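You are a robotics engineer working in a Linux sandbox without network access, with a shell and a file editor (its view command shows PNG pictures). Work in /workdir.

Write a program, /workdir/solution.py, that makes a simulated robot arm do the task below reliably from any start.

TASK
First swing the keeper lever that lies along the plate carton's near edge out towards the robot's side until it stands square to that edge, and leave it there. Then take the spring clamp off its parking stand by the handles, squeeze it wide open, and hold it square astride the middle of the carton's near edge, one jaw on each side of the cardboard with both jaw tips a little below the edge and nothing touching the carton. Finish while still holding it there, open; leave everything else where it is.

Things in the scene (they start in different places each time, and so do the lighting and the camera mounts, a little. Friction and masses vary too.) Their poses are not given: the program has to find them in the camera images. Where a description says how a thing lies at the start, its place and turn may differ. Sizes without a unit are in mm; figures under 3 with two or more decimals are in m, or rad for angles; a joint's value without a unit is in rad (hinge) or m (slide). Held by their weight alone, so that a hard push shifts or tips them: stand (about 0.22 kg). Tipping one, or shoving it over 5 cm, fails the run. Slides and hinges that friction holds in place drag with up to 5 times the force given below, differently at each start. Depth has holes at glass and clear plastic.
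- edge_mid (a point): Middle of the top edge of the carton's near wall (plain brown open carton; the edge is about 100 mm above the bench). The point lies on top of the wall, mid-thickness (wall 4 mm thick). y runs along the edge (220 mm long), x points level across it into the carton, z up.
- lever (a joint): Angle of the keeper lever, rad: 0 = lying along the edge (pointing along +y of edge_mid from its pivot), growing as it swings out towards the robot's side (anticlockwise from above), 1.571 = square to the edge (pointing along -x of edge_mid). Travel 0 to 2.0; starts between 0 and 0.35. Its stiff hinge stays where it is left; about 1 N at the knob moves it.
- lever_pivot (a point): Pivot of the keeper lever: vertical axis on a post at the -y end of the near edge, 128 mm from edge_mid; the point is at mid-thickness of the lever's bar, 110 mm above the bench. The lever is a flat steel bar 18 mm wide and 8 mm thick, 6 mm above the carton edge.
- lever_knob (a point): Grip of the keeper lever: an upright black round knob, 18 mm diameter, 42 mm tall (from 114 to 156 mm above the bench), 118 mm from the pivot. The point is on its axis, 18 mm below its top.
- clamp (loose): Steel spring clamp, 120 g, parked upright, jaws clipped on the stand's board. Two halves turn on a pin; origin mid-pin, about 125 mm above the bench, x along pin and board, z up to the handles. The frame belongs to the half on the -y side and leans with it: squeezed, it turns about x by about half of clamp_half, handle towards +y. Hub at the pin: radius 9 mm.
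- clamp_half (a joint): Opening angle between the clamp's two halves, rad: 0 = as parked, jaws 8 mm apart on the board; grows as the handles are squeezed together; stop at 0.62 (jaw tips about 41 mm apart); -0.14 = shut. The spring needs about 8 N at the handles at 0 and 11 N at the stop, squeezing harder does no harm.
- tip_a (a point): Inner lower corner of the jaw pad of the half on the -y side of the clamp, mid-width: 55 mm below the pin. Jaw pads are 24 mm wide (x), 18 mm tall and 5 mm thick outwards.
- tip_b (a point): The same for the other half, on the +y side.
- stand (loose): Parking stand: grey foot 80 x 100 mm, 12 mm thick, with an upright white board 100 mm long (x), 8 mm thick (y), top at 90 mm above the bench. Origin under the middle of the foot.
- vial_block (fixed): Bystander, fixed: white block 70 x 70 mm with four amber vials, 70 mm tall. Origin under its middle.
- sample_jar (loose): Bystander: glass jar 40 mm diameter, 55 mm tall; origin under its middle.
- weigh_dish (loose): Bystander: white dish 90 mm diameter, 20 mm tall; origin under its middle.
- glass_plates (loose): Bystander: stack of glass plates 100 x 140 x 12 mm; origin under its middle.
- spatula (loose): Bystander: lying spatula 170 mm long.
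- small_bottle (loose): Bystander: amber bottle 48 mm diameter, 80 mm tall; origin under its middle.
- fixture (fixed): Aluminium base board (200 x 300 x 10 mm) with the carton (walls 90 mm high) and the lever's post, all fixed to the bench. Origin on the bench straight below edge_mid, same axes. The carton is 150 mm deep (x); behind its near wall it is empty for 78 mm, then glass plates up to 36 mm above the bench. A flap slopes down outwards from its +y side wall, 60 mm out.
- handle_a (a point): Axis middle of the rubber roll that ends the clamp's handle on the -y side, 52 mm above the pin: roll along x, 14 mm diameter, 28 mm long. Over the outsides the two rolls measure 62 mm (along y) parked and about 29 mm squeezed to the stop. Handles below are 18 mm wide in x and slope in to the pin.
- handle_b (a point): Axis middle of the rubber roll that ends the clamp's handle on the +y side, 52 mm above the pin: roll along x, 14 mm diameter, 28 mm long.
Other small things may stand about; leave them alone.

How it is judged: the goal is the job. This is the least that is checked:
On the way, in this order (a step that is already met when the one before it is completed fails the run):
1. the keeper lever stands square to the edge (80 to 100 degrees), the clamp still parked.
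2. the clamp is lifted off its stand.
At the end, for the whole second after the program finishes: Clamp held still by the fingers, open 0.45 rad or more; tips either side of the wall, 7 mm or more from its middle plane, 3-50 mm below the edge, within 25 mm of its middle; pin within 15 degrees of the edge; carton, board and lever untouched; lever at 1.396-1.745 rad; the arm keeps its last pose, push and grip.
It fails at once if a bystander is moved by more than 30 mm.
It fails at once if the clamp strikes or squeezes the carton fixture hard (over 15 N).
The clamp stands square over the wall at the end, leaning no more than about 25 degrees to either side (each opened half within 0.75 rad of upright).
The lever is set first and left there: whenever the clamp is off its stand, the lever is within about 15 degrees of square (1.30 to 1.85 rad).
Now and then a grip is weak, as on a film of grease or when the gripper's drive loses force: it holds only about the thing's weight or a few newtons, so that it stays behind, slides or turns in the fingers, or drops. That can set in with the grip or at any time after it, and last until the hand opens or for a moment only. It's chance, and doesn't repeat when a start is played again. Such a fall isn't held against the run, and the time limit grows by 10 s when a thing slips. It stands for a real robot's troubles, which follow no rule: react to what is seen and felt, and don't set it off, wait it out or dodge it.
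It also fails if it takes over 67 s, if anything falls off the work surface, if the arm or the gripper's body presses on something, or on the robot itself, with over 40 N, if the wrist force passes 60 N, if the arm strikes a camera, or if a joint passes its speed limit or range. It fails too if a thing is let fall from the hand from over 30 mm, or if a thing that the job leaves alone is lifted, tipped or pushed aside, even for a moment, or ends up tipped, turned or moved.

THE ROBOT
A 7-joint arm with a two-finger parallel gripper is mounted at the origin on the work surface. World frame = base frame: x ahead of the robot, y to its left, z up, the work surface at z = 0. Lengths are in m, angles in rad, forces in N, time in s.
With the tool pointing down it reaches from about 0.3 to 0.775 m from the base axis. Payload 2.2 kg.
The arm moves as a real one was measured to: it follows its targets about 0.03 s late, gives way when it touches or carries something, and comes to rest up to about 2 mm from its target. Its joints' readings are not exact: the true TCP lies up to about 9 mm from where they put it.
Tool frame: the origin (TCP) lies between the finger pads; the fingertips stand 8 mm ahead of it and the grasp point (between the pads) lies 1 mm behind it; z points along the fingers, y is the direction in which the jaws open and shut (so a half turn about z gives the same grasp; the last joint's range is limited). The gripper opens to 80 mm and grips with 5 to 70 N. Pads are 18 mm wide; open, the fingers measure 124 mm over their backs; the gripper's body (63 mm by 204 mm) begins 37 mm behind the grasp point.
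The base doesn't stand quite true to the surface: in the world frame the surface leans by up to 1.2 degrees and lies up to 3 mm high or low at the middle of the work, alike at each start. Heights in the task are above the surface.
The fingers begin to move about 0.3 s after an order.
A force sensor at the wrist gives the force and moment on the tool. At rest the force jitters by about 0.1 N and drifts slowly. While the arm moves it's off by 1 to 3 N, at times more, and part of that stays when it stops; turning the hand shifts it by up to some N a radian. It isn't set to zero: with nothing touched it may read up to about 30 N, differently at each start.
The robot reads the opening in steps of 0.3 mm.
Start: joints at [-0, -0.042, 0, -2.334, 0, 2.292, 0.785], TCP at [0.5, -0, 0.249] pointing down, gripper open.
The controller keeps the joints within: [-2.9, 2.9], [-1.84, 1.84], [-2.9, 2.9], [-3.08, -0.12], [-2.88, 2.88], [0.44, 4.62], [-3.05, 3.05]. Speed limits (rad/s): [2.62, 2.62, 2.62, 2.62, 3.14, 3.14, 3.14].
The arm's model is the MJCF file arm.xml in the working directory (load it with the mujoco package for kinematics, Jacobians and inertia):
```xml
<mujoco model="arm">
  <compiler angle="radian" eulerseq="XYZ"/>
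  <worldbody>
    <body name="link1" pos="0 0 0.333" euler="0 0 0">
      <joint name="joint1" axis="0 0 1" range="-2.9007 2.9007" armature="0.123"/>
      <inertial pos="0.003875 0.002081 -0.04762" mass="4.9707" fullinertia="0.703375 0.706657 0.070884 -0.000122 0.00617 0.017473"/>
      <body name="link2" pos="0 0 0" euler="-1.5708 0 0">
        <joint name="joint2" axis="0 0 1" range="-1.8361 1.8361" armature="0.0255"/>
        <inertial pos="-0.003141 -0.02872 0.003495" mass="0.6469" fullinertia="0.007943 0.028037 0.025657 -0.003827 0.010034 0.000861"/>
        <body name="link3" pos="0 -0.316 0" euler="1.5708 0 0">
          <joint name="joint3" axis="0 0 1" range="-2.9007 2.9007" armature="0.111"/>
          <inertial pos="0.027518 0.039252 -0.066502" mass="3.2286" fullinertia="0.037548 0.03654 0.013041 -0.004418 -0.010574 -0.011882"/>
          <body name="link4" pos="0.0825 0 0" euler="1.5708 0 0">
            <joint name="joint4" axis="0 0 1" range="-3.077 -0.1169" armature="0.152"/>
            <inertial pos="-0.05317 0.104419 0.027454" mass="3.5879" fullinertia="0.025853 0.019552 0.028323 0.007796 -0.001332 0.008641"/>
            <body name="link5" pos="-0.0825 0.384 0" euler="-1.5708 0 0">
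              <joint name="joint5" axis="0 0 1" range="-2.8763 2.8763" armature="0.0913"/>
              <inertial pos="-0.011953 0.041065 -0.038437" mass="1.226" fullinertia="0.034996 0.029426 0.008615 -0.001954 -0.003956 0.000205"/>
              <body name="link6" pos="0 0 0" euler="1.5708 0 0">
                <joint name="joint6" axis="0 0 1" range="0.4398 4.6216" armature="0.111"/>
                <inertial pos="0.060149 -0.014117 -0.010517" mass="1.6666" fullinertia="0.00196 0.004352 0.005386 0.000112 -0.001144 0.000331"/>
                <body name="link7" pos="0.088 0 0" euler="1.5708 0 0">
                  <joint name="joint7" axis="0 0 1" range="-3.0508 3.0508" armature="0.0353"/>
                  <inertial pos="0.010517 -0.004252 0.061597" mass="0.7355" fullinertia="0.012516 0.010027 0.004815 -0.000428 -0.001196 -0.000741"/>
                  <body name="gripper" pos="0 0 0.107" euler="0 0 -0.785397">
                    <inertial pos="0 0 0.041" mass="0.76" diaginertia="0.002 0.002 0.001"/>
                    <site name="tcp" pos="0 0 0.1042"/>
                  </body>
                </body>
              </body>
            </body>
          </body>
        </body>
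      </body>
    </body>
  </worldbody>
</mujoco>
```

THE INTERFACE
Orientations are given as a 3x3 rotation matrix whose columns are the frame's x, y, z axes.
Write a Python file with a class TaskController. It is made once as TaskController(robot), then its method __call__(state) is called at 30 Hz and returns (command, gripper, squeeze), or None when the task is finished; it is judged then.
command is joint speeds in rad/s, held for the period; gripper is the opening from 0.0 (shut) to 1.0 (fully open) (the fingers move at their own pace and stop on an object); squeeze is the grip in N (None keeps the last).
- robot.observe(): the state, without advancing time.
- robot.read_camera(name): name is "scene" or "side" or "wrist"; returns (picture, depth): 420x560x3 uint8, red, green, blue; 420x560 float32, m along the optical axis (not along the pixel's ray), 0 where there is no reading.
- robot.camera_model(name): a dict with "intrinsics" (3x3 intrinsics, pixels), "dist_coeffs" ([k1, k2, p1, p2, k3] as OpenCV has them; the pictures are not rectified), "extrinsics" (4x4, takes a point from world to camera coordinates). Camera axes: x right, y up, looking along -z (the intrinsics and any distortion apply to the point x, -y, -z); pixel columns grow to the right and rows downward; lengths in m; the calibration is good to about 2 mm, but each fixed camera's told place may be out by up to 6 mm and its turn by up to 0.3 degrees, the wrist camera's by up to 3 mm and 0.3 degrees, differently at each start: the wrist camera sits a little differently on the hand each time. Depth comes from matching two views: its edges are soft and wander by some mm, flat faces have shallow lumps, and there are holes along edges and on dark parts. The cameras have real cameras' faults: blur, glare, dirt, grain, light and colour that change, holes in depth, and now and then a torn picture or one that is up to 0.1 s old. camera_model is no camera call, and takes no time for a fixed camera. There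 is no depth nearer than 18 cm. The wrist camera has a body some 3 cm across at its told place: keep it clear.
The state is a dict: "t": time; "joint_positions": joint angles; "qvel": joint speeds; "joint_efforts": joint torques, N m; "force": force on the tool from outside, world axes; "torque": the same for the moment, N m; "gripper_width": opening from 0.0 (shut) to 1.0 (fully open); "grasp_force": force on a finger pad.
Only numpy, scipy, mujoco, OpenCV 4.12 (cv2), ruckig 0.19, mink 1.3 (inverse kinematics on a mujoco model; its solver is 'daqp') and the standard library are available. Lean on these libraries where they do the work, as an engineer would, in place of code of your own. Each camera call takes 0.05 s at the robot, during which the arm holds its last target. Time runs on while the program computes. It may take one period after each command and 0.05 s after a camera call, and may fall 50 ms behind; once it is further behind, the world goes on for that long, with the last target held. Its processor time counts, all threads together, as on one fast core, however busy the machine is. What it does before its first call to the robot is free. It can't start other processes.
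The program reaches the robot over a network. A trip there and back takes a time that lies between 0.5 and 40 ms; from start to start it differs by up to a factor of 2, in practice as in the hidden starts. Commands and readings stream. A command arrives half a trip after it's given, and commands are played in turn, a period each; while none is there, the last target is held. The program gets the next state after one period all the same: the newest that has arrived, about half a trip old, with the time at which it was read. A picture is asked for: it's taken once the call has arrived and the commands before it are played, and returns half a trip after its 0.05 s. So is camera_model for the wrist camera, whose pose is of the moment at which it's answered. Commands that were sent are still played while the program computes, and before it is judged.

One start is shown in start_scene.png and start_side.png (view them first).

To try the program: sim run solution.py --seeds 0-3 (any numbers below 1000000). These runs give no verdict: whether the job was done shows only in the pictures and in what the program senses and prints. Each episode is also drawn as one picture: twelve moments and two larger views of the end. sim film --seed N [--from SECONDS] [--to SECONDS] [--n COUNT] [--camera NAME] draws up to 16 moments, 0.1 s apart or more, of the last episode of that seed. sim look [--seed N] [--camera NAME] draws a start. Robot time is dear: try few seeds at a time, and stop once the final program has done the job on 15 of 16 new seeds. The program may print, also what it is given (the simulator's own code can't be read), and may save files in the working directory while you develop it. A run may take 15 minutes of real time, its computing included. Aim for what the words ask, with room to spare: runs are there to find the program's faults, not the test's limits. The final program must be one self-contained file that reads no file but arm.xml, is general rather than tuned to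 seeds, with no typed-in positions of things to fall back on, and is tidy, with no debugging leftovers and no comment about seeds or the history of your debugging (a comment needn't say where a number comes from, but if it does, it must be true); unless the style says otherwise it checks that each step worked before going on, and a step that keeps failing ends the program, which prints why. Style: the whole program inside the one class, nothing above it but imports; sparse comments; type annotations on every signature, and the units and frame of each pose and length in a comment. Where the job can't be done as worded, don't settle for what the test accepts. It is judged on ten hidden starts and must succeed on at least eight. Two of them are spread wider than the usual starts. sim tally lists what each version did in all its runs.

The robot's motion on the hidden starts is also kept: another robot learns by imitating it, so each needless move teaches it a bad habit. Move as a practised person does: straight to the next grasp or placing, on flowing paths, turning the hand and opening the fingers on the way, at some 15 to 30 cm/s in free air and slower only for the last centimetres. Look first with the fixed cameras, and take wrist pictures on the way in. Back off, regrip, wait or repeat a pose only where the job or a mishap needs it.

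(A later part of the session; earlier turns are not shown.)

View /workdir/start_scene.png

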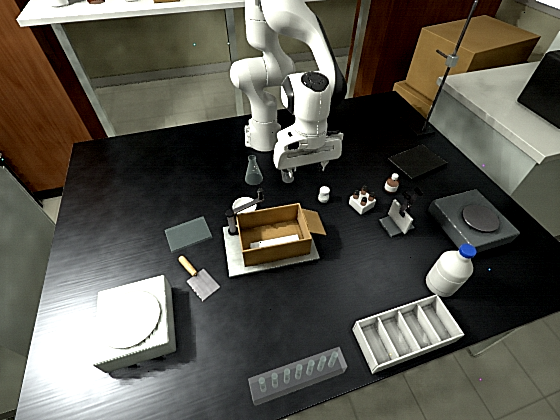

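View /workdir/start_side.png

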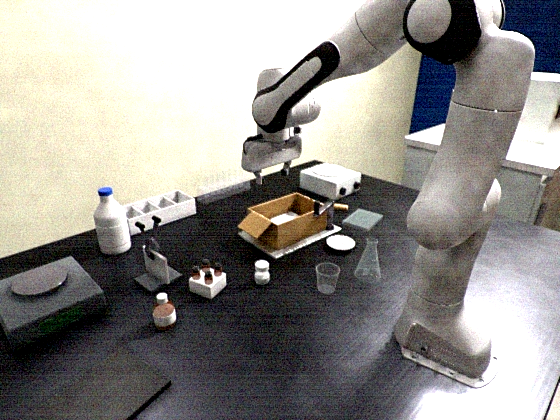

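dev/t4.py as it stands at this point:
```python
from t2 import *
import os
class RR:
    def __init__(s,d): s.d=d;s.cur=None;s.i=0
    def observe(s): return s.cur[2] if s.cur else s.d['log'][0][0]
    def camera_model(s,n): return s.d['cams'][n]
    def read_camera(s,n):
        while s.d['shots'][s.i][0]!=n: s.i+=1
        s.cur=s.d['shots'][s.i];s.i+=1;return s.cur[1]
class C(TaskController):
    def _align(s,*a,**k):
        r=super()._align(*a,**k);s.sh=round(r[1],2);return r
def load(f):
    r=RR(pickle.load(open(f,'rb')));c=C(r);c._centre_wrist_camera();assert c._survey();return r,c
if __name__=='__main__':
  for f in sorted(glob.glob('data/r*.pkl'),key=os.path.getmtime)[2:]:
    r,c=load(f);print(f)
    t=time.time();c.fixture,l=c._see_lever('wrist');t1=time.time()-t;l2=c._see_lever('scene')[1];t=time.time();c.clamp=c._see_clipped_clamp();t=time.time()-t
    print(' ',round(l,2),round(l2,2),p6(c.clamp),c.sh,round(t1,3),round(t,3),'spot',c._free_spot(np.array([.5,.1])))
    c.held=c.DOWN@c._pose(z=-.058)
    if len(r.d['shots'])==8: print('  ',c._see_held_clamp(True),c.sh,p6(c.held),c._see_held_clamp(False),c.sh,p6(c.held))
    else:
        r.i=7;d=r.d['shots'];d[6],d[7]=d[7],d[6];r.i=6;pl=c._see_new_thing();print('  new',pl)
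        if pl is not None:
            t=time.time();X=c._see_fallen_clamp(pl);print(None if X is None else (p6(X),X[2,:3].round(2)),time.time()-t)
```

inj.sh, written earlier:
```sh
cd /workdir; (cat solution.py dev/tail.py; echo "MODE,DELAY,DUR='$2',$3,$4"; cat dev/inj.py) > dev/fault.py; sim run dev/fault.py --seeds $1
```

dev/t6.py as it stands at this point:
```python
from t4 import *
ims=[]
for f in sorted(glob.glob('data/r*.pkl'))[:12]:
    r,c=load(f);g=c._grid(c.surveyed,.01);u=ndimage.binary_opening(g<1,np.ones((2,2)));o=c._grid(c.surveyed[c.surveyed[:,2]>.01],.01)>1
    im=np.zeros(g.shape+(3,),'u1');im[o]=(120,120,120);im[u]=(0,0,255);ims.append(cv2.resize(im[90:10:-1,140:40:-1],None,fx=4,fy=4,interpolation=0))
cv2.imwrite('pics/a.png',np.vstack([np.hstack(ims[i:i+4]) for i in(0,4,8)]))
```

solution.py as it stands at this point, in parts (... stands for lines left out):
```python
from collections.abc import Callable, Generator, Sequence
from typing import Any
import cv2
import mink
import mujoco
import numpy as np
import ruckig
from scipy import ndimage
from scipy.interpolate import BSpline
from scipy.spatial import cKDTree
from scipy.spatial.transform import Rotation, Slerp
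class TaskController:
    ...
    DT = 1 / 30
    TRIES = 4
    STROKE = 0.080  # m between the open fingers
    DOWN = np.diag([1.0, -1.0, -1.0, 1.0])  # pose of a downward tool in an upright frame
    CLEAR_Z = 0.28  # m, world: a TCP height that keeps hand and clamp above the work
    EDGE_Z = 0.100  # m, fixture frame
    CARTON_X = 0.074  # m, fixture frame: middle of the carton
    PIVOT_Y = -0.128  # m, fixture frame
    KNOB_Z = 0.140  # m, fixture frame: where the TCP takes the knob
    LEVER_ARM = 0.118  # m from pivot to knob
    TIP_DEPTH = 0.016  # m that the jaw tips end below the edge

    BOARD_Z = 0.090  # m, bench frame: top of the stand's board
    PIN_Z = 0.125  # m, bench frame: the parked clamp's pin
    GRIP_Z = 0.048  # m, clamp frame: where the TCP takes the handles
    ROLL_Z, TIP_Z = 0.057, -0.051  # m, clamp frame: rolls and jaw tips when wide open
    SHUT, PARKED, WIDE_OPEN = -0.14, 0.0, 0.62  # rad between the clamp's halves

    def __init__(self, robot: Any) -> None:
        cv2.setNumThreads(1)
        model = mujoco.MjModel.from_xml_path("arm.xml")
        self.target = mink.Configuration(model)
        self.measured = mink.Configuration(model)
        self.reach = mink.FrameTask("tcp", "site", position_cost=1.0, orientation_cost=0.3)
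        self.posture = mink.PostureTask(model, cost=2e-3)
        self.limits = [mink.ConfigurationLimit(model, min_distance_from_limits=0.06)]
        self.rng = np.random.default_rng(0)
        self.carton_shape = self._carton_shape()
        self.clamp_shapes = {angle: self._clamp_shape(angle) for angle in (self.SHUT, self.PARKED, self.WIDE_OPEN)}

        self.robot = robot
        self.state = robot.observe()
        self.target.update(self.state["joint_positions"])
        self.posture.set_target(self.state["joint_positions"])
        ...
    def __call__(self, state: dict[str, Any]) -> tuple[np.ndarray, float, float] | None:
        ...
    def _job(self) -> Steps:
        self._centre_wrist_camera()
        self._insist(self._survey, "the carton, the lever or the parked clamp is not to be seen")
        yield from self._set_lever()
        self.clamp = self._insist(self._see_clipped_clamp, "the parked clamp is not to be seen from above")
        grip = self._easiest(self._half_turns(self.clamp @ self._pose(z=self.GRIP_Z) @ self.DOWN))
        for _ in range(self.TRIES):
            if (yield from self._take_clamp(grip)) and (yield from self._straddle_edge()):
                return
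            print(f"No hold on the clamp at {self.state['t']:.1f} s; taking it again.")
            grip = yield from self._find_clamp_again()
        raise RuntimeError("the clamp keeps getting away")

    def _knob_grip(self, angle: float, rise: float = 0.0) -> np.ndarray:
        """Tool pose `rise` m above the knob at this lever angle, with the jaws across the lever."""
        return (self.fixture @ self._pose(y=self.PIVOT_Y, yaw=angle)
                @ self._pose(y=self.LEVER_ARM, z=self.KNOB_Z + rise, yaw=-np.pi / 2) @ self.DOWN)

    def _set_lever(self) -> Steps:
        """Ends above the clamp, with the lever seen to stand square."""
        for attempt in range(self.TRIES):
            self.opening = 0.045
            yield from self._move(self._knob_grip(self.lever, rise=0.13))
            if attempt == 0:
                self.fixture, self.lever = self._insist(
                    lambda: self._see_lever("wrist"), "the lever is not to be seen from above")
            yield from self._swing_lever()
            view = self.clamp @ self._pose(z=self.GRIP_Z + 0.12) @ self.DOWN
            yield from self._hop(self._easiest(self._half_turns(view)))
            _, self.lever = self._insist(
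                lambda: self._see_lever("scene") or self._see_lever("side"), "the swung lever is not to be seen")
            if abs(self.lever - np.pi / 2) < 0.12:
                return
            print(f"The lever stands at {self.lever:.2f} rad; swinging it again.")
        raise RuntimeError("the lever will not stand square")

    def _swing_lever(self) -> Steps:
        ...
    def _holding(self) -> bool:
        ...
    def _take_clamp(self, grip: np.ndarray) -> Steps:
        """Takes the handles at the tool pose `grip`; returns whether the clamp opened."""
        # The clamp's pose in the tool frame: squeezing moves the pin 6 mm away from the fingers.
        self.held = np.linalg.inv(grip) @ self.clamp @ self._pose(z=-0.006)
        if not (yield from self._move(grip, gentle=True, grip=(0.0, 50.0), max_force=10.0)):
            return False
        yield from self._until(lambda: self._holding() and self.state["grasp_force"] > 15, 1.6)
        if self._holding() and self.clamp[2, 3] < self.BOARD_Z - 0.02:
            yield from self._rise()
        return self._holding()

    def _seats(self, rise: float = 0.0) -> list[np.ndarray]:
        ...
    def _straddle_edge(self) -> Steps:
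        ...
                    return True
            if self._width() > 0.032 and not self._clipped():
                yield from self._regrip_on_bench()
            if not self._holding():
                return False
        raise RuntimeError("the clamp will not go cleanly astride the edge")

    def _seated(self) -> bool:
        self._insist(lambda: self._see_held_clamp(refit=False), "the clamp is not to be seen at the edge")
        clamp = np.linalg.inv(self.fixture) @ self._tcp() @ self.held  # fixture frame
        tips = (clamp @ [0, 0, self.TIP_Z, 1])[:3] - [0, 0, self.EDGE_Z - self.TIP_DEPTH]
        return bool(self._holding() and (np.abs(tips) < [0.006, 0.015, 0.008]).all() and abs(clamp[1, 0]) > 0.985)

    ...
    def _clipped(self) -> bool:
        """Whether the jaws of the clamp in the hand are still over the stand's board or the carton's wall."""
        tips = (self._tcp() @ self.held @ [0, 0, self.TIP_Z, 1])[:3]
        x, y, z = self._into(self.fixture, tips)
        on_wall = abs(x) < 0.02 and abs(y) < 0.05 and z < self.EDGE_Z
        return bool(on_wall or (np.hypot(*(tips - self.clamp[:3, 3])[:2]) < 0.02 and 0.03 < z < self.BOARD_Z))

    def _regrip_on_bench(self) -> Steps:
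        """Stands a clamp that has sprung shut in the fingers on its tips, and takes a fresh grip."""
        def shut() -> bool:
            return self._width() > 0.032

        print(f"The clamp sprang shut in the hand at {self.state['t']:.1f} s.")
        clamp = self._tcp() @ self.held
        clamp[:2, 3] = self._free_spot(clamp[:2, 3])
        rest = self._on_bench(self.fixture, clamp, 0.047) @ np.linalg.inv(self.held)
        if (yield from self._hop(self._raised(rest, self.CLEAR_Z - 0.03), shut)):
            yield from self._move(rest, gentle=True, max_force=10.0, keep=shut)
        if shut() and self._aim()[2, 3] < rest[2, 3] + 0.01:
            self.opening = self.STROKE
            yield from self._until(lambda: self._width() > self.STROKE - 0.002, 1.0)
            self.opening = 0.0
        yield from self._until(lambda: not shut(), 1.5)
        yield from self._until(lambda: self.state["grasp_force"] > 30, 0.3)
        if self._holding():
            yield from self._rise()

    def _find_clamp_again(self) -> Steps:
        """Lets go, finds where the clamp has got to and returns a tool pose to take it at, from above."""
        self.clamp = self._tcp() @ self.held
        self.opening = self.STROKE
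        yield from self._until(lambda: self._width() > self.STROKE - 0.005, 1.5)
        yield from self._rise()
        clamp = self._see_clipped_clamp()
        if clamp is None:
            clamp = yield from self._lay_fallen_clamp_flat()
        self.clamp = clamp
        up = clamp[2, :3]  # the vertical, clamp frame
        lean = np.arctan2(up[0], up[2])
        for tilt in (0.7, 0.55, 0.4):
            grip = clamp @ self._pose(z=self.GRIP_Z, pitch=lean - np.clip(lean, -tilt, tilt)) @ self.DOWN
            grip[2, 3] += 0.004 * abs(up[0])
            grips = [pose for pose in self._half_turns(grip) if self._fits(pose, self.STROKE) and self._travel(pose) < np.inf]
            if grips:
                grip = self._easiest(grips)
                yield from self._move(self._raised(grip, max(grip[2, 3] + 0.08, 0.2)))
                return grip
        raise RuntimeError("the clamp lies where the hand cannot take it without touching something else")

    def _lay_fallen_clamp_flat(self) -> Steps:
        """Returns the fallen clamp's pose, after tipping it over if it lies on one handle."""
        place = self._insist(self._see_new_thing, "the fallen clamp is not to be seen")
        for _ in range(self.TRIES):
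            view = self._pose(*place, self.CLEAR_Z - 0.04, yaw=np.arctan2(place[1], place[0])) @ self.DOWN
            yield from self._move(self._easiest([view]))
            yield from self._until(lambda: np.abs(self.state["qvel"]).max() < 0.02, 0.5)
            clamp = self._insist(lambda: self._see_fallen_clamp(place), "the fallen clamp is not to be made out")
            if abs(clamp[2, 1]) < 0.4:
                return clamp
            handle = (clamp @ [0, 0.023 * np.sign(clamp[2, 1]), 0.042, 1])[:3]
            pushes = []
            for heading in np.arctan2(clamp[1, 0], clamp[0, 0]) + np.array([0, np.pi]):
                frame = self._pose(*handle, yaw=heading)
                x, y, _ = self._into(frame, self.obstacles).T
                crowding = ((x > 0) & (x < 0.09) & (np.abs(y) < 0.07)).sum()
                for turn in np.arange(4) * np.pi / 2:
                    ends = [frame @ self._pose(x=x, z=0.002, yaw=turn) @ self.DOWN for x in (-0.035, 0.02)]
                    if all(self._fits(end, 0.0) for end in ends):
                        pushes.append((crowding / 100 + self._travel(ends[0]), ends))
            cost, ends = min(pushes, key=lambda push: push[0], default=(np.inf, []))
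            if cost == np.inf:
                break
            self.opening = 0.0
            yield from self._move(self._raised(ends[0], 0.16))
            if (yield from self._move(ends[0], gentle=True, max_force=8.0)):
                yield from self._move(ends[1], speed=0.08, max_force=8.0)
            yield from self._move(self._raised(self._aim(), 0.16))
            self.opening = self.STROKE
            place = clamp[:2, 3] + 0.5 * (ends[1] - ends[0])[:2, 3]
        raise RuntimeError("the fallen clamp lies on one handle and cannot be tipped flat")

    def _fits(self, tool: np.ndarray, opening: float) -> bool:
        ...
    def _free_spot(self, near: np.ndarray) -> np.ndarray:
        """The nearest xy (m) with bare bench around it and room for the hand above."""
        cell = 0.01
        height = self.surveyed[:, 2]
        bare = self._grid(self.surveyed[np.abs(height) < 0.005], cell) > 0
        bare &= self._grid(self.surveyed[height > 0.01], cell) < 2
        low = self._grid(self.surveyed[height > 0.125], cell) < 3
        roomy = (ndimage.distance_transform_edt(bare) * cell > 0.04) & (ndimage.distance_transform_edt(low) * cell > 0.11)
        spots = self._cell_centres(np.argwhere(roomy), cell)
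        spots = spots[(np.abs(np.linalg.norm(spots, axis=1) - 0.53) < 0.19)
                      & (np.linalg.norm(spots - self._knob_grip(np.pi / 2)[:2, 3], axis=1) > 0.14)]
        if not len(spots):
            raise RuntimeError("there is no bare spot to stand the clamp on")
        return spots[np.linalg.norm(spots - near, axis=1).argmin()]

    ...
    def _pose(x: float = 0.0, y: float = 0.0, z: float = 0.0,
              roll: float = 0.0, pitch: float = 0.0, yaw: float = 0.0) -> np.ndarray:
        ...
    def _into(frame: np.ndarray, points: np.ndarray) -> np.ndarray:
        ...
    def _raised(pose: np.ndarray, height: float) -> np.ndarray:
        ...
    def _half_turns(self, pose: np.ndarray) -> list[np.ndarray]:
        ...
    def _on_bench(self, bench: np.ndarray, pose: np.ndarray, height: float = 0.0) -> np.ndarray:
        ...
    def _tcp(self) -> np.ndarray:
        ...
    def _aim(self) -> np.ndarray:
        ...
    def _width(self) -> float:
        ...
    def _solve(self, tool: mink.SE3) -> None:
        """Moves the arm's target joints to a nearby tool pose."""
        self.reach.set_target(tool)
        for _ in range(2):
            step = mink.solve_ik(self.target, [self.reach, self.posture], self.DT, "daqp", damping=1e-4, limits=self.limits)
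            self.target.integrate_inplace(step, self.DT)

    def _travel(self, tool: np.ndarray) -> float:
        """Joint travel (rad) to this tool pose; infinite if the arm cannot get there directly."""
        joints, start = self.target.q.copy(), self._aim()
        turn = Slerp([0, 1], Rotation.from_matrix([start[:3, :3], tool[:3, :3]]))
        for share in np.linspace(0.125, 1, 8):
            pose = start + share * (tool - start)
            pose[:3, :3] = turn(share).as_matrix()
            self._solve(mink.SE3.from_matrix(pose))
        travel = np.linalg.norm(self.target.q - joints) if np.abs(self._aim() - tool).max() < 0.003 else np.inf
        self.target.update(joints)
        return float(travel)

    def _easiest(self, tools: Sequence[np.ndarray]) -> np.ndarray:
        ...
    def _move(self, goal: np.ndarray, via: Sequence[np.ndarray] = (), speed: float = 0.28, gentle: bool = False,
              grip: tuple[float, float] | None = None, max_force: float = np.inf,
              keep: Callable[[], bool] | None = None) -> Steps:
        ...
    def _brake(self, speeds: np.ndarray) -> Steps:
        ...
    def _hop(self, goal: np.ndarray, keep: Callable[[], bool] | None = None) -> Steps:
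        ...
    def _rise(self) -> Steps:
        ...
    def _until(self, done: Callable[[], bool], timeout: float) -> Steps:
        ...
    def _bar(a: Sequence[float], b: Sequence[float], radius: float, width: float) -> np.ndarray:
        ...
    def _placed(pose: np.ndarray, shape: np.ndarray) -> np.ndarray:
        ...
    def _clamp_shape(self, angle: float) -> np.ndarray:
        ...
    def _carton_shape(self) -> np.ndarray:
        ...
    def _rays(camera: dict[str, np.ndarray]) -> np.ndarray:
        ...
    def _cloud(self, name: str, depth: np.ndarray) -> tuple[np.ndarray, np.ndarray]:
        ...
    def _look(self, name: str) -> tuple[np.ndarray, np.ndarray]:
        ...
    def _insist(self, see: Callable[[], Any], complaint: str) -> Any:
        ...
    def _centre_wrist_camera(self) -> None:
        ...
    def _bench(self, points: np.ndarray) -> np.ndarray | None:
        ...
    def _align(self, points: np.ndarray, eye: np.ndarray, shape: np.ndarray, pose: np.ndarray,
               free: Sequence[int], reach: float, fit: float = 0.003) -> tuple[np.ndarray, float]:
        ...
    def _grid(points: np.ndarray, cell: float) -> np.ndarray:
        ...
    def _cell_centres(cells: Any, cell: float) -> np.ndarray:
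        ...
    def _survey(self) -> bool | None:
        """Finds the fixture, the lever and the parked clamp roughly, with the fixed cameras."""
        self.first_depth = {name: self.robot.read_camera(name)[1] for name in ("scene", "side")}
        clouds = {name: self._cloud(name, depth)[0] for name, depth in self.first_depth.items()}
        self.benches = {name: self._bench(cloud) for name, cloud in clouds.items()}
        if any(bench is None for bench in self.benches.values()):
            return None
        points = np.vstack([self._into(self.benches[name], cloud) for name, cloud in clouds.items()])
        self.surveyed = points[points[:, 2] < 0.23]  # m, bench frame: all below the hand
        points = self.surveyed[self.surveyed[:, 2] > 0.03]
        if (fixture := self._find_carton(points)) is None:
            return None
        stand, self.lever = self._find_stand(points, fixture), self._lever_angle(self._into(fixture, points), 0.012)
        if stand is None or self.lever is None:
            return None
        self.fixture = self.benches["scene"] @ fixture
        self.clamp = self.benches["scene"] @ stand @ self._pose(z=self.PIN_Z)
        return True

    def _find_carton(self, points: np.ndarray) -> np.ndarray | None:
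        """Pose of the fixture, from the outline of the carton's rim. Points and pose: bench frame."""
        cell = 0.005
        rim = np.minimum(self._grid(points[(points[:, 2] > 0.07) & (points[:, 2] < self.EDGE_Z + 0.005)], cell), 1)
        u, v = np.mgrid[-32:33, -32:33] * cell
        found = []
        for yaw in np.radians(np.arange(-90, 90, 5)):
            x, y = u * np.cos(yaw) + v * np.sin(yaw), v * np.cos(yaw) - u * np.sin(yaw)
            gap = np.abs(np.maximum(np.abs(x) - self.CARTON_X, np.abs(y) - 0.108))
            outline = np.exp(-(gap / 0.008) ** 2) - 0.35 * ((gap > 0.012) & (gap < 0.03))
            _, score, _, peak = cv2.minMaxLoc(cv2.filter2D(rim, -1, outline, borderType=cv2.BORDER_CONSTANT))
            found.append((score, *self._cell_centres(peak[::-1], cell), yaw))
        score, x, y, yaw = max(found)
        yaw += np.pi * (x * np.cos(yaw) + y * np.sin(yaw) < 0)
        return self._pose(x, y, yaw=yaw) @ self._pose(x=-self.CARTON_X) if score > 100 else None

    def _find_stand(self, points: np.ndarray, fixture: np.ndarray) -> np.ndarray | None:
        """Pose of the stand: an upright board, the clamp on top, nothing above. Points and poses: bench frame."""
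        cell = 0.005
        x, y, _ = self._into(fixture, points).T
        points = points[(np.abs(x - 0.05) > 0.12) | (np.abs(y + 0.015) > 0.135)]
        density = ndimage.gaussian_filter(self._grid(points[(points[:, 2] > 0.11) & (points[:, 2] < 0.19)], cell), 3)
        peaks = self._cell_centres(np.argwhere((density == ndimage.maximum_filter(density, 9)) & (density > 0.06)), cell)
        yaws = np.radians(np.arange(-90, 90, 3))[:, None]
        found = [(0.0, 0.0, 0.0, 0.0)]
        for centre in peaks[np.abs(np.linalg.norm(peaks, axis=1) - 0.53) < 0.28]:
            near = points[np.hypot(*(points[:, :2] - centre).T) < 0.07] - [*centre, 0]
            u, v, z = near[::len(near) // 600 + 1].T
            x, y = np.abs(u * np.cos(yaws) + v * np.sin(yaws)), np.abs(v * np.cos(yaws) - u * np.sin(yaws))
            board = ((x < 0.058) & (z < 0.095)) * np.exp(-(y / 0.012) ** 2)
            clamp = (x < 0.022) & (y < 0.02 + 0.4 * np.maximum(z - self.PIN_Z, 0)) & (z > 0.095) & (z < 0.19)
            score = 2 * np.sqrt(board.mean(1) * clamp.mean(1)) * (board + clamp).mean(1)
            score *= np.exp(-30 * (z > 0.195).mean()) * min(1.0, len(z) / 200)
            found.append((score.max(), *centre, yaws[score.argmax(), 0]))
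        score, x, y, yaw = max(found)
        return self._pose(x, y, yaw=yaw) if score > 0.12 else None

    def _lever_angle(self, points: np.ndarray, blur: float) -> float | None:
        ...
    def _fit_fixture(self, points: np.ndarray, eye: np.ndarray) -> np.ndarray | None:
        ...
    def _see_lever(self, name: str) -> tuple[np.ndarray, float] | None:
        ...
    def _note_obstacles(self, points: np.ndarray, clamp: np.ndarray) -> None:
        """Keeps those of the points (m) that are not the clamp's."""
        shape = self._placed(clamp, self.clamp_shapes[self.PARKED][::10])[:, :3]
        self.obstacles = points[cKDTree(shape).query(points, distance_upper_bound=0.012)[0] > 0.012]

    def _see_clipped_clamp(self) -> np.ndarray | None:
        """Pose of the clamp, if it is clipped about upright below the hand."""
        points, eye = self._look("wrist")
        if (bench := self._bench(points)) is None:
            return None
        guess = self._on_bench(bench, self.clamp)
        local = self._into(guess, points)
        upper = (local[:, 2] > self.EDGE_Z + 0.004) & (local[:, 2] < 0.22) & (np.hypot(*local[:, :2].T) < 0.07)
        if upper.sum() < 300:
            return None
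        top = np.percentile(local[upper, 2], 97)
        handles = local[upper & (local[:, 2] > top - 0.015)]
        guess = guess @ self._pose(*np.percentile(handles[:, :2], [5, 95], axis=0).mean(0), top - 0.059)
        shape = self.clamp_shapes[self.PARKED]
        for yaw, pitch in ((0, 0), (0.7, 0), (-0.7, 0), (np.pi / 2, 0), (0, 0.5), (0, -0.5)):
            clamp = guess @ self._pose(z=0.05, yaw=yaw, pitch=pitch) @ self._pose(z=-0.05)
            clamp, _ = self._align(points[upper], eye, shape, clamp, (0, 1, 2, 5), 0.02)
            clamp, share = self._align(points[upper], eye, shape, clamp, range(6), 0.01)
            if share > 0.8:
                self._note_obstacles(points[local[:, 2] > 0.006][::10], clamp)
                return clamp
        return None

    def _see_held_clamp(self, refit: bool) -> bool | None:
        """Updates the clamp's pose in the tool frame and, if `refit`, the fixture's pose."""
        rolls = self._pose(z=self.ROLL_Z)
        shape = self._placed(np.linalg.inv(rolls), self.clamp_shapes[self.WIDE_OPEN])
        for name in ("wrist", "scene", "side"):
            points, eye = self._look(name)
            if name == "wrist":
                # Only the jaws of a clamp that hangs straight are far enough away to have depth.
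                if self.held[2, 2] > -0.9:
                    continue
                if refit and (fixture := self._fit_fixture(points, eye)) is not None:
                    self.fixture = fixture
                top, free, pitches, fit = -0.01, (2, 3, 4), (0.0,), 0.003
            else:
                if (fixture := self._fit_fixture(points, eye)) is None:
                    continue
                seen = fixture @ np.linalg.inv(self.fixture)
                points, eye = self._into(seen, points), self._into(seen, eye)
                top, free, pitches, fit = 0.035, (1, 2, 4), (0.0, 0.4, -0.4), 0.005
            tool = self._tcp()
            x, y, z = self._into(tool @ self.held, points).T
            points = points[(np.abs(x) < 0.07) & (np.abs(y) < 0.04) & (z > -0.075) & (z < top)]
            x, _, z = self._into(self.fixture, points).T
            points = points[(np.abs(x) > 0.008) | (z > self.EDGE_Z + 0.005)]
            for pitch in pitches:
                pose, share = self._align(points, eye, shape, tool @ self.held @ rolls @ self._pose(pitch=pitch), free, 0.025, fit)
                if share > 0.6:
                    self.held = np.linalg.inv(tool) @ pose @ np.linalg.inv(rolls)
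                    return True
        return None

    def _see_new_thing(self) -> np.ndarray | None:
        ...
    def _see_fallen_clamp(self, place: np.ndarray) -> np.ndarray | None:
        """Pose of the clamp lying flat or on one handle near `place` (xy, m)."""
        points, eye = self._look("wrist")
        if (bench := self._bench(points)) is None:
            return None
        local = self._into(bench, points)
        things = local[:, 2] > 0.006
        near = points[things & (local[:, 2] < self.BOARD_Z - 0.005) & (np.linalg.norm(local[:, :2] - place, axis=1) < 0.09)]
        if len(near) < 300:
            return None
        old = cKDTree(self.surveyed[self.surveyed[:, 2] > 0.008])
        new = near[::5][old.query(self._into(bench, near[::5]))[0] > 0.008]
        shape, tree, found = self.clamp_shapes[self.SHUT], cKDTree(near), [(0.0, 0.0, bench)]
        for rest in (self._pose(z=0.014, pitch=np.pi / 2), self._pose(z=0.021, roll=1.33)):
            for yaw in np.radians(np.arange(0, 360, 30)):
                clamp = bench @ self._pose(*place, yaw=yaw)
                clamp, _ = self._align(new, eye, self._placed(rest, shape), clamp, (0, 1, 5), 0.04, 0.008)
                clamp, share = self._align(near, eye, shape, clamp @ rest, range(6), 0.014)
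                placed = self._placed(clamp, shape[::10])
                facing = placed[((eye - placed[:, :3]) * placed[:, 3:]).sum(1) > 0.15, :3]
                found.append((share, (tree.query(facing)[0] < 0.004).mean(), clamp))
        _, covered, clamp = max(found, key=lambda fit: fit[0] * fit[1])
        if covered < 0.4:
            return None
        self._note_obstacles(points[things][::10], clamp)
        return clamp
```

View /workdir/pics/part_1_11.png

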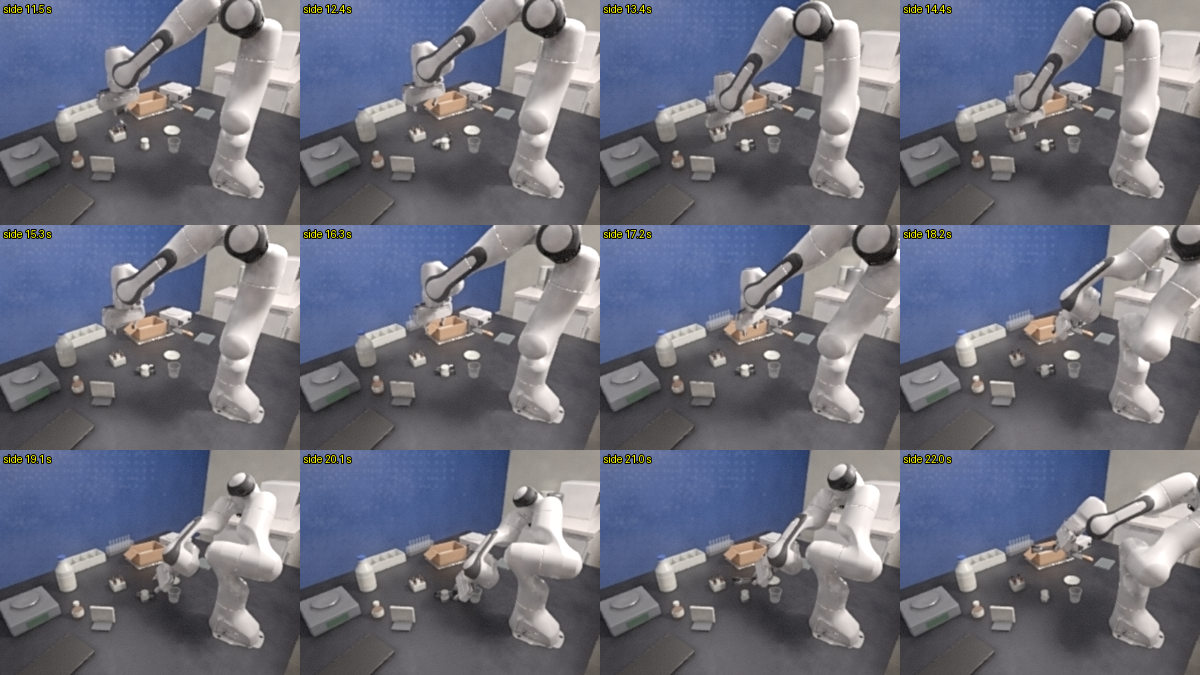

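```bash
cd /workdir; python - <<'E'
s=open('solution.py').read()
def rep(a,b):
    global s
    assert s.count(a)==1,a
    s=s.replace(a,b)
rep('''        """Keeps those of the points (m) that are not the clamp's."""
        shape = self._placed(clamp, self.clamp_shapes[self.PARKED][::10])[:, :3]
        self.obstacles = points[cKDTree(shape).query(points, distance_upper_bound=0.012)[0] > 0.012]
''','''        """Keeps the points (m) that are not the clamp's, and takes what the survey could not see for glassware."""
        cell = 0.01
        unseen = ndimage.binary_opening(self._grid(self.surveyed, cell) == 0, np.ones((2, 2)))
        glass = self._cell_centres(np.argwhere(ndimage.binary_dilation(unseen, iterations=2)), cell)
        glass = glass[np.linalg.norm(glass - clamp[:2, 3], axis=1) < 0.3]
        shape = self._placed(clamp, self.clamp_shapes[self.PARKED][::10])[:, :3]
        others = points[cKDTree(shape).query(points, distance_upper_bound=0.012)[0] > 0.012]
        self.obstacles = np.vstack([others, np.c_[glass, np.full(len(glass), 0.1)]])
''')
rep('''        shape = self.clamp_shapes[self.PARKED]
        for yaw''','''        shape, found = self.clamp_shapes[self.PARKED], []
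        for yaw''')
rep('''            clamp, share = self._align(points[upper], eye, shape, clamp, range(6), 0.01)
            if share > 0.8:
                self._note_obstacles(points[local[:, 2] > 0.006][::10], clamp)
                return clamp
        return None
''','''            found.append(self._align(points[upper], eye, shape, clamp, range(6), 0.01))
            if found[-1][1] > 0.83:
                break
        clamp, share = max(found, key=lambda fit: fit[1])
        if share < 0.65:
            return None
        self._note_obstacles(points[local[:, 2] > 0.006][::10], clamp)
        return clamp
''')
rep('''and, if `refit`, the fixture's pose."""
''','''and, if `refit`, the fixture's. False if it is not held."""
        if not self._holding():
            return False
''')
rep("[0, 0.023 * np.sign(clamp[2, 1]), 0.042, 1]","[0, 0.019 * np.sign(clamp[2, 1]), 0.031, 1]")
rep("self.opening = 0.045","self.opening = 0.040")
open('solution.py','w').write(s)
E
cat > dev/t7.py <<'E'
from t4 import *
import solution
src=open('solution.py').read().replace("        score, x, y, yaw = max(found)\n","        score, x, y, yaw = max(found); print(np.round(sorted([f[0] for f in found])[::-1][:2],2),end=' ')\n")
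ns={};exec(src,ns)
for f in sorted(glob.glob('data/r*.pkl')):
    c=ns['TaskController'](RR(pickle.load(open(f,'rb'))));c._centre_wrist_camera();c._survey();print()
# yaw basin of the clamp fit
r,c=load(f);c._see_lever('wrist');i=r.i;C0=c.clamp
for dy in(0,.3,.6,1,1.5):
    r.i=i;c.clamp=C0@c._pose(.015,-.015,yaw=dy);print(dy,p6(c._see_clipped_clamp()),c.sh)
# reach at extreme layouts
def run(g):
    e=0;v=0
    for sp in g: v=max(v,abs(sp).max())
    return v
q0=r.d['log'][0][0]['joint_positions']
for fx,fy,yaw,sx,sy,syaw in[(.48,.1,-35,.3,.4,70),(.74,.08,-35,.7,.3,-70),(.74,-.25,35,.28,.2,89),(.45,-.28,35,.66,.4,-50),(.45,-.28,-35,.3,.45,-80),(.45,.1,35,.4,.4,0)]:
    c.target.update(q0);c.fixture=c._pose(fx,fy,yaw=np.radians(yaw));C=c._pose(sx,sy,.125,yaw=np.radians(syaw));c.lever=0;o=[]
    def go(T,via=(),hop=False):
        v=run(c._hop(T) if hop else c._move(T,via));o.append('%.1f/%.1f/%.2f'%(v,np.linalg.norm((c._aim()-T)[:3,3])*1e3,c.target.q[6]))
    go(c._knob_grip(0,.13));go(c._knob_grip(0));go(c._knob_grip(1.58),[c._knob_grip(a)[:3,3] for a in np.linspace(0,1.58,12)[1:-1]])
    go(c._easiest(c._half_turns(C@c._pose(z=.168)@c.DOWN)),hop=True);go(c._easiest(c._half_turns(C@c._pose(z=.048)@c.DOWN)))
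    c.held=c.DOWN@c._pose(z=-.054);go(c._easiest(c._seats(.06)),hop=True);go(c._easiest(c._seats()));print(o)
E
OMP_NUM_THREADS=1 python dev/t7.py
```

```text
[239.94 212.31] [0.49 0.04] 
[244.93 241.33] [0.5  0.02] 
[240.67 238.25] [0.52 0.09] 
[250.39 248.02] [0.47 0.  ] 
[246.37 238.56] [0.59 0.  ] 
[231.33 211.74] [0.74 0.11] 
[244.7  226.25] [0.53 0.  ] 
[243.29 215.42] [0.56 0.  ] 
[229.05 204.92] [0.53 0.  ] 
[265.37 255.99] [0.66 0.  ] 
[252.53 230.14] [0.53 0.01] 
[248.28 221.21] [0.47 0.  ] 
[260.45 224.45] [0.55 0.01] 
[261.46 240.93] [0.36 0.  ] 
0 [452.4 367.  127.3   0.4   0.8  40.3] 0.95
0.3 [452.4 367.  127.3   0.4   0.8  40.3] 0.95
0.6 [452.5 367.  127.3   0.4   0.8  40.4] 0.95
1 [452.7 367.2 127.3   0.3   0.5  40.3] 0.95
1.5 [ 452.9  367.2  127.3   -0.3   -0.4 -139.6] 0.95
['2.1/2.7/2.99', '2.1/0.1/2.52', '2.1/0.0/1.38', '1.0/0.0/0.45', '0.6/0.0/0.55', '0.5/0.0/0.03', '0.4/0.0/0.04']
['1.8/0.1/2.98', '0.5/0.0/2.94', '1.7/0.0/1.43', '1.3/0.1/2.39', '0.5/0.1/2.37', '0.7/0.1/2.99', '0.3/0.0/2.97']
['1.8/0.3/1.38', '0.6/0.1/1.37', '2.1/41.5/-0.36', '1.3/0.0/-0.18', '0.8/0.0/-0.17', '1.6/0.1/1.38', '0.3/0.1/1.38']
['0.4/0.0/1.17', '0.6/0.0/1.09', '2.0/0.0/-0.68', '1.3/0.1/-0.86', '0.5/0.1/-0.83', '1.2/0.0/-1.96', '0.4/0.0/-1.97']
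['1.3/0.0/2.39', '0.6/0.0/2.27', '2.0/0.0/0.54', '0.9/0.0/0.03', '0.6/0.0/0.14', '0.7/0.0/-0.74', '0.4/0.0/-0.76']
['2.0/0.0/1.91', '0.7/0.0/1.96', '2.1/0.0/-0.01', '0.9/0.0/-1.54', '0.5/0.0/-1.40', '0.7/0.0/-1.18', '0.4/0.0/-1.18']
```

```bash
cd /workdir; python - <<'E'
s=open('solution.py').read()
def rep(a,b):
    global s
    assert s.count(a)==1,a
    s=s.replace(a,b)
rep('''        return (self.fixture @ self._pose(y=self.PIVOT_Y, yaw=angle)
                @ self._pose(y=self.LEVER_ARM, z=self.KNOB_Z + rise, yaw=-np.pi / 2) @ self.DOWN)
''','''        knob = (self.fixture @ self._pose(y=self.PIVOT_Y, yaw=angle)
                @ self._pose(y=self.LEVER_ARM, z=self.KNOB_Z + rise, yaw=-np.pi / 2))
        # The knob is round, so the hand may turn less where the last joint would near its limit.
        turn = np.arctan2(knob[1, 3], knob[0, 3]) - np.arctan2(knob[1, 0], knob[0, 0])
        return knob @ self._pose(yaw=max(0.0, turn - 1.8)) @ self.DOWN
''')
rep('''        self.target.update(joints)
        return float(travel)''','''        travel += np.pi * (abs(self.target.q[6]) > 2.8)  # shun the last joint's limit
        self.target.update(joints)
        return float(travel)''')
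open('solution.py','w').write(s)
E
OMP_NUM_THREADS=1 python dev/t7.py | tail -6
cat > dev/inj2.py <<'E'

_Dbg = TaskController
class TaskController(_Dbg):
    weak=False; used=False; short=True
    def __call__(s, st):
        out=super().__call__(st)
        if out is None: return out
        if s.weak and s.opening>0.03: s.weak=False
        return (out[0],out[1],5.0) if s.weak else out
    def _swing_lever(s):
        g=super()._swing_lever()
        for v in g:
            yield v
            if MODE=='first' and s.short and s._width()<.02 and s._into(s.fixture,s._tcp()[:3,3])[0]<-.085:
                s.short=False; yield from s._brake(v); s.opening=.08; yield from s._until(lambda:s._width()>.03,1); return
    def _move(s,goal,*a,**k):
        if MODE=='first' and k.get('grip')==(0.0,50.0) and not s.used:
            s.used=True
            for v in super()._move(goal,*a,**k):
                s.weak=s.opening==0; yield v
            return True
        if MODE.startswith('pitch') and k.get('grip')==(0.0,50.0): goal=goal@s._pose(pitch=float(MODE[5:]))
        return (yield from super()._move(goal,*a,**k))
    def _seated(s):
        if MODE=='edge' and not s.used:
            s.used=s.weak=True; yield_=None
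        return super()._seated()
    def _see_held_clamp(s,refit):
        return super()._see_held_clamp(refit)
    def _hop(s,*a,**k):
        r=yield from super()._hop(*a,**k)
        return r
E
python - <<'E'
s=open('/workdir/dev/inj2.py').read()
s=s[:s.index("    def _seated")].replace("        return (yield from super()._move(goal,*a,**k))","""        if MODE=='edge' and k.get('speed')==0.10 and not s.used:
            s.used=True; r=yield from super()._move(goal,*a,**k); s.weak=True; yield from s._until(lambda:False,.6); return r
        return (yield from super()._move(goal,*a,**k))""")
open('/workdir/dev/inj2.py','w').write(s)
E
cat > dev/inj2.sh <<'E'
cd /workdir; (cat solution.py dev/tail.py; echo "MODE='$2'"; cat dev/inj2.py) > dev/fault.py; sim run dev/fault.py --seeds $1
E
sh dev/inj2.sh 15 first; sh dev/inj2.sh 16 edge; sh dev/inj2.sh 17 pitch0.35; sh dev/inj2.sh 18 pitch-0.35; sim tally | tail -5
```

```text
['1.9/0.0/2.56', '0.7/0.0/2.59', '1.8/0.0/1.51', '1.0/0.0/0.45', '0.6/0.0/0.55', '0.5/0.0/0.03', '0.4/0.0/0.04']
['1.8/0.1/2.52', '0.5/0.0/2.49', '1.6/0.0/1.43', '1.3/0.1/2.39', '0.5/0.1/2.37', '1.9/0.1/-0.02', '0.3/0.0/-0.01']
['1.8/0.3/1.38', '0.6/0.1/1.37', '2.1/41.5/-0.36', '1.3/0.0/-0.18', '0.8/0.0/-0.17', '1.6/0.1/1.38', '0.3/0.1/1.38']
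['0.4/0.0/1.17', '0.6/0.0/1.09', '2.0/0.0/-0.68', '1.3/0.1/-0.86', '0.5/0.1/-0.83', '1.2/0.0/-1.96', '0.4/0.0/-1.97']
['1.3/0.0/2.39', '0.6/0.0/2.27', '2.0/0.0/0.54', '0.9/0.0/0.03', '0.6/0.0/0.14', '0.7/0.0/-0.74', '0.4/0.0/-0.76']
['2.0/0.0/1.91', '0.7/0.0/1.96', '2.1/0.0/-0.01', '0.9/0.0/-1.54', '0.5/0.0/-1.40', '0.7/0.0/-1.18', '0.4/0.0/-1.18']
seed 15: ran (27.61 s, 0.15 s of it while the program computed)
  peaks (forces smoothed over 0.04 s; joint_speed as a share of its limit): {'wrist_N': 8.58, 'joint_speed': 0.56}
  printed:
    1.98 _see_lever [542.0, -119.3, -4.0, 0.8, 1.5, -13.2] 0.189 sh 0.95 
    7.72 _see_lever [549.1, -116.2, -3.0, 1.0, 0.8, -13.5] 1.149 sh 0.72 
    The lever stands at 1.15 rad; swinging it again.
    15.48 _see_lever [549.0, -116.2, -3.0, 1.0, 0.8, -13.3] 1.583 sh 0.73 
    15.61 _see_clipped_clamp [308.6, 329.1, 130.4, -0.3, 1.8, -11.6] sh 0.90 
    No hold on the clamp at 18.5 s; taking it again.
    20.38 _see_clipped_clamp [308.4, 329.3, 129.6, 0.3, 2.1, -12.2] sh 0.89 
    25.27 _see_held_clamp 1.0 sh 0.95 [0.9, 0.2, 54.6, 179.8, 0.9, -0.0]
    26.30 _see_held_clamp 1.0 sh 0.95 [0.9, 0.1, 54.7, 179.9, 0.9, -0.0]
    26.30 _seated 1.0 sh 0.95 
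    saved 835_417 w=26.2
seed 15 drawn, picture: /workdir/pics/film_34_15.png
1 run
seed 16: ran (20.83 s, 0.32 s of it while the program computed)
  peaks (forces smoothed over 0.04 s; joint_speed as a share of its limit): {'wrist_N': 9.39, 'joint_speed': 0.6}
  printed:
    1.92 _see_lever [520.3, -173.2, -5.6, 0.8, 1.6, -4.5] 0.212 sh 0.93 
    7.72 _see_lever [528.3, -166.2, -10.1, 1.1, 0.7, -4.6] 1.608 sh 0.72 
    7.85 _see_clipped_clamp [607.3, 191.2, 124.1, 0.0, 2.2, -20.7] sh 0.91 
    11.90 _see_held_clamp 1.0 sh 0.93 [1.0, -1.1, 54.5, -178.9, 1.0, 0.0]
    13.47 _see_held_clamp 0.0 sh 0.93 [1.0, -1.1, 54.5, -178.9, 1.0, 0.0]
    13.47 _seated 0.0 sh 0.93 
    No hold on the clamp at 13.5 s; taking it again.
    15.33 _see_clipped_clamp [523.1, -175.3, 134.5, -0.6, 1.4, -94.9] sh 0.89 
    18.49 _see_held_clamp 1.0 sh 0.94 [0.8, -0.4, 55.1, -179.6, 0.8, -0.0]
    19.52 _see_held_clamp 1.0 sh 0.96 [0.6, -0.4, 55.1, -179.6, 0.6, -0.0]
    19.52 _seated 1.0 sh 0.96 
    saved 705_351 w=26.2
seed 16 drawn, picture: /workdir/pics/film_35_16.png
1 run
seed 17: ran (14.11 s, 0.19 s of it while the program computed)
  peaks (forces smoothed over 0.04 s; joint_speed as a share of its limit): {'wrist_N': 13.53, 'joint_speed': 0.59}
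  printed:
    1.92 _see_lever [522.4, -194.7, -5.9, 0.8, 1.6, -4.0] 0.067 sh 0.95 
    7.72 _see_lever [534.8, -191.7, -1.9, 0.9, 0.6, -4.3] 1.62 sh 0.74 
    7.85 _see_clipped_clamp [611.0, 127.2, 122.6, -0.0, 1.6, -9.7] sh 0.92 
    11.77 _see_held_clamp 1.0 sh 0.86 [-18.0, -1.7, 50.4, -178.4, -18.6, 0.1]
    12.80 _see_held_clamp 1.0 sh 0.96 [-19.2, -2.2, 49.8, -177.9, -20.0, 0.1]
    12.80 _seated 1.0 sh 0.96 
    saved 631_349 w=26.2
seed 17 drawn, picture: /workdir/pics/film_36_17.png
1 run
seed 18: ran (13.07 s, 0.23 s of it while the program computed)
  peaks (forces smoothed over 0.04 s; joint_speed as a share of its limit): {'wrist_N': 5.65, 'joint_speed': 0.57}
  printed:
    1.83 _see_lever [632.9, -54.2, -5.5, 0.4, 1.5, -12.2] 0.335 sh 0.88 
    6.70 _see_lever [643.6, -45.9, -6.7, 1.0, 0.7, -12.9] 1.61 sh 0.77 
    6.83 _see_clipped_clamp [506.0, 124.4, 124.0, -0.2, 2.8, -25.1] sh 0.90 
    10.29 _see_held_clamp 1.0 sh 0.64 [17.4, -2.9, 51.9, 180.0, 17.5, 0.0]
    11.39 _see_held_clamp None sh 0.60 [17.4, -2.9, 51.9, 180.0, 17.5, 0.0]
    11.58 _see_held_clamp 1.0 sh 0.62 [23.9, -4.1, 51.9, 180.0, 23.7, 0.0]
    11.58 _seated 1.0 sh 0.62 
    saved 441_449 w=26.2
seed 18 drawn, picture: /workdir/pics/film_37_18.png
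1 run
version 10, dev/fault.py: 1 runs, on seeds 15; peak wrist force 9 N, highest fall 0 mm, largest shift of a thing to be left alone 0 mm
version 11, dev/fault.py: 1 runs, on seeds 16; peak wrist force 9 N, highest fall 0 mm, largest shift of a thing to be left alone 0 mm
version 12, dev/fault.py: 1 runs, on seeds 17; peak wrist force 14 N, highest fall 0 mm, largest shift of a thing to be left alone 0 mm
version 13, dev/fault.py: 1 runs, on seeds 18; peak wrist force 6 N, highest fall 0 mm, largest shift of a thing to be left alone 0 mm
The program as it stands hasn't run.
```

```bash
cd /workdir; python - <<'E'
s=open('solution.py').read()
def rep(a,b):
    global s
    assert s.count(a)==1,a
    s=s.replace(a,b)
rep("top, free, pitches, fit = -0.01, (2, 3, 4), (0.0,), 0.003","top, free, pitches, fit, enough = -0.01, (2, 3, 4), (0.0,), 0.003, 0.6")
rep("top, free, pitches, fit = 0.035, (1, 2, 4), (0.0, 0.4, -0.4), 0.005","top, free, pitches, fit, enough = 0.035, (1, 2, 4), (0.0, 0.4, -0.4), 0.005, 0.5")
rep('''                pose, share = self._align(points, eye, shape, tool @ self.held @ rolls @ self._pose(pitch=pitch), free, 0.025, fit)
                if share > 0.6:''','''                guess = tool @ self.held @ rolls @ self._pose(pitch=pitch)
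                pose, share = self._align(points, eye, shape, guess, free, 0.025, fit)
                if share > enough:''')
rep('''                seen = fixture @ np.linalg.inv(self.fixture)
''','''                seen = fixture @ np.linalg.inv(self.fixture)  # this camera's offset from the arm's reckoning
''')
rep("self.clamp[2, 3] < self.BOARD_Z - 0.02:","self.clamp[2, 3] < self.PIN_Z - 0.015:")
rep('''        if self._holding():
            yield from self._rise()
''','''        if self._holding() and self._aim()[2, 3] < self.CLEAR_Z - 0.06:
            yield from self._rise()
''')
rep('''rad between the clamp's halves

''','''rad between the clamp's halves

    fixture: np.ndarray  # pose, world
    lever: float  # rad
    clamp: np.ndarray  # pose, world: where it was last seen or let go
    held: np.ndarray  # pose of the held clamp, tool frame
    first_depth: dict[str, np.ndarray]  # m: the fixed cameras' depth pictures of the start
    benches: dict[str, np.ndarray]  # pose of the bench frame by each fixed camera, world
    surveyed: np.ndarray  # points below the hand at the start, m, bench frame
    obstacles: np.ndarray  # points around the clamp, m, world

''')
rep("points[points[:, 2] < 0.23]  # m, bench frame: all below the hand","points[points[:, 2] < 0.23]")
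rep("        # The clamp's pose in the tool frame: squeezing moves the pin 6 mm away from the fingers.\n        self.held = np.linalg.inv(grip) @ self.clamp @ self._pose(z=-0.006)\n","        self.held = np.linalg.inv(grip) @ self.clamp @ self._pose(z=-0.006)  # squeezing pushes the pin down\n")
rep('''(yield from self._straddle_edge()):
                return
''','''(yield from self._straddle_edge()):
                x, y, z = 1000 * self._tips()
                print(f"Done at {self.state['t']:.1f} s: lever at {self.lever:.2f} rad, jaw tips centred {x:+.1f} mm "
                      f"across and {y:+.1f} mm along the edge, {1000 * self.EDGE_Z - z:.1f} mm below it.")
                return
''')
a=s.index("    def _seated");b=s.index("    def _regrip_on_bench")
s=s[:a]+'''    def _tips(self) -> np.ndarray:
        """The point midway between the held clamp's jaw tips, m, fixture frame."""
        return self._into(self.fixture, (self._tcp() @ self.held @ [0, 0, self.TIP_Z, 1])[:3])

    def _seated(self) -> bool:
        self._insist(lambda: self._see_held_clamp(refit=False), "the clamp is not to be seen at the edge")
        miss = np.abs(self._tips() - [0, 0, self.EDGE_Z - self.TIP_DEPTH])
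        pin_along_edge = abs((self._tcp() @ self.held)[:3, 0] @ self.fixture[:3, 1])
        return bool(self._holding() and (miss < [0.006, 0.015, 0.008]).all() and pin_along_edge > np.cos(0.17))

    # ---- mishaps ----

    def _clipped(self) -> bool:
        """Whether the jaws of the clamp in the hand still reach round the carton's wall or the stand's board."""
        x, y, z = self._tips()
        stand = self._into(self.fixture, self.clamp[:3, 3])
        on_wall = abs(x) < 0.02 and abs(y) < 0.05 and z < self.EDGE_Z
        on_board = np.hypot(x - stand[0], y - stand[1]) < 0.02 and 0.03 < z < self.BOARD_Z
        return bool(on_wall or on_board)

'''+s[b:]
rep("            grips = [pose for pose in self._half_turns(grip) if self._fits(pose, self.STROKE) and self._travel(pose) < np.inf]\n","            grips = [pose for pose in self._half_turns(grip)\n                     if self._fits(pose, self.STROKE) and self._travel(pose) < np.inf]\n")
rep('''        near = points[things & (local[:, 2] < self.BOARD_Z - 0.005) & (np.linalg.norm(local[:, :2] - place, axis=1) < 0.09)]
''','''        low = local[:, 2] < self.BOARD_Z - 0.005
        near = points[things & low & (np.linalg.norm(local[:, :2] - place, axis=1) < 0.09)]
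''')
rep('''        roomy = (ndimage.distance_transform_edt(bare) * cell > 0.04) & (ndimage.distance_transform_edt(low) * cell > 0.11)
''','''        roomy = ndimage.distance_transform_edt(bare) * cell > 0.04
        roomy &= ndimage.distance_transform_edt(low) * cell > 0.11
''')
rep('''            step = mink.solve_ik(self.target, [self.reach, self.posture], self.DT, "daqp", damping=1e-4, limits=self.limits)
''','''            step = mink.solve_ik(self.target, [self.reach, self.posture], self.DT, "daqp",
                                 damping=1e-4, limits=self.limits)
''')
open('solution.py','w').write(s)
E
awk 'length>120{print FNR": "length}' solution.py; sh dev/inj.sh 19-20 open 0.6 0.5; sim tally | tail -2
```

```text
621: 121
seed 19: ran (17.07 s, 0.74 s of it while the program computed)
  peaks (forces smoothed over 0.04 s; joint_speed as a share of its limit): {'wrist_N': 8.31, 'joint_speed': 0.56}
  printed:
    2.07 _see_lever [650.9, -65.7, -7.3, 0.2, 1.5, -13.0] 0.098 sh 0.92 
    7.43 _see_lever [655.9, -60.5, 3.3, 0.7, 1.0, -12.8] 1.611 sh 0.74 
    7.56 _see_clipped_clamp [637.9, 186.7, 121.5, -0.2, 1.5, -36.1] sh 0.89 
    The clamp sprang shut in the hand at 10.2 s.
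    10.22 _free_spot [0.565 0.065] sh 0.89 
    No hold on the clamp at 11.8 s; taking it again.
    13.72 _see_clipped_clamp None sh 0.89 
    13.72 _see_new_thing [0.665 0.065] sh 0.89 
    15.18 _see_fallen_clamp None sh 0.13 
    15.50 _see_fallen_clamp [643.0, 102.7, 16.9, 79.4, -14.6, 20.7] sh 0.12 
    Gave up at 15.1 s: the fallen clamp lies on one handle and cannot be tipped flat.
    saved 542_295 w=80.1
seed 20: ran (37.15 s, 1.72 s of it while the program computed)
  peaks (forces smoothed over 0.04 s; joint_speed as a share of its limit): {'wrist_N': 8.28, 'joint_speed': 0.59}
  printed:
    1.90 _see_lever [579.1, -28.6, -4.1, 0.9, 1.3, 0.4] 0.133 sh 0.95 
    7.37 _see_lever [588.5, -27.3, -1.2, 1.0, 0.4, -0.1] 1.635 sh 0.73 
    7.51 _see_clipped_clamp [653.1, 232.9, 123.5, 0.6, 2.7, -4.7] sh 0.90 
    The clamp sprang shut in the hand at 10.2 s.
    10.21 _free_spot [0.515 0.065] sh 0.90 
    No hold on the clamp at 11.7 s; taking it again.
    13.54 _see_clipped_clamp None sh 0.90 
    13.54 _see_new_thing [0.515 0.105] sh 0.90 
    14.85 _see_fallen_clamp [504.7, 103.9, 22.4, 76.5, 3.4, -71.6] sh 0.32 
    20.32 _see_fallen_clamp [496.4, 130.3, 22.7, 75.9, 0.9, -109.7] sh 0.36 
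    25.86 _see_fallen_clamp [487.3, 102.5, 22.5, 76.3, 4.3, -62.2] sh 0.40 
    31.32 _see_fallen_clamp [500.5, 76.0, 21.9, 77.5, 0.2, -13.5] sh 0.37 
    Gave up at 35.8 s: the fallen clamp lies on one handle and cannot be tipped flat.
    saved 923_404 w=0.3
seed 19 drawn, picture: /workdir/pics/film_39_19.png
seed 20 drawn, picture: /workdir/pics/film_39_20.png
2 run
version 14, dev/fault.py: 2 runs, on seeds 19-20; peak wrist force 8 N, highest fall 119 mm, largest shift of a thing to be left alone 2 mm
The program as it stands hasn't run.
```

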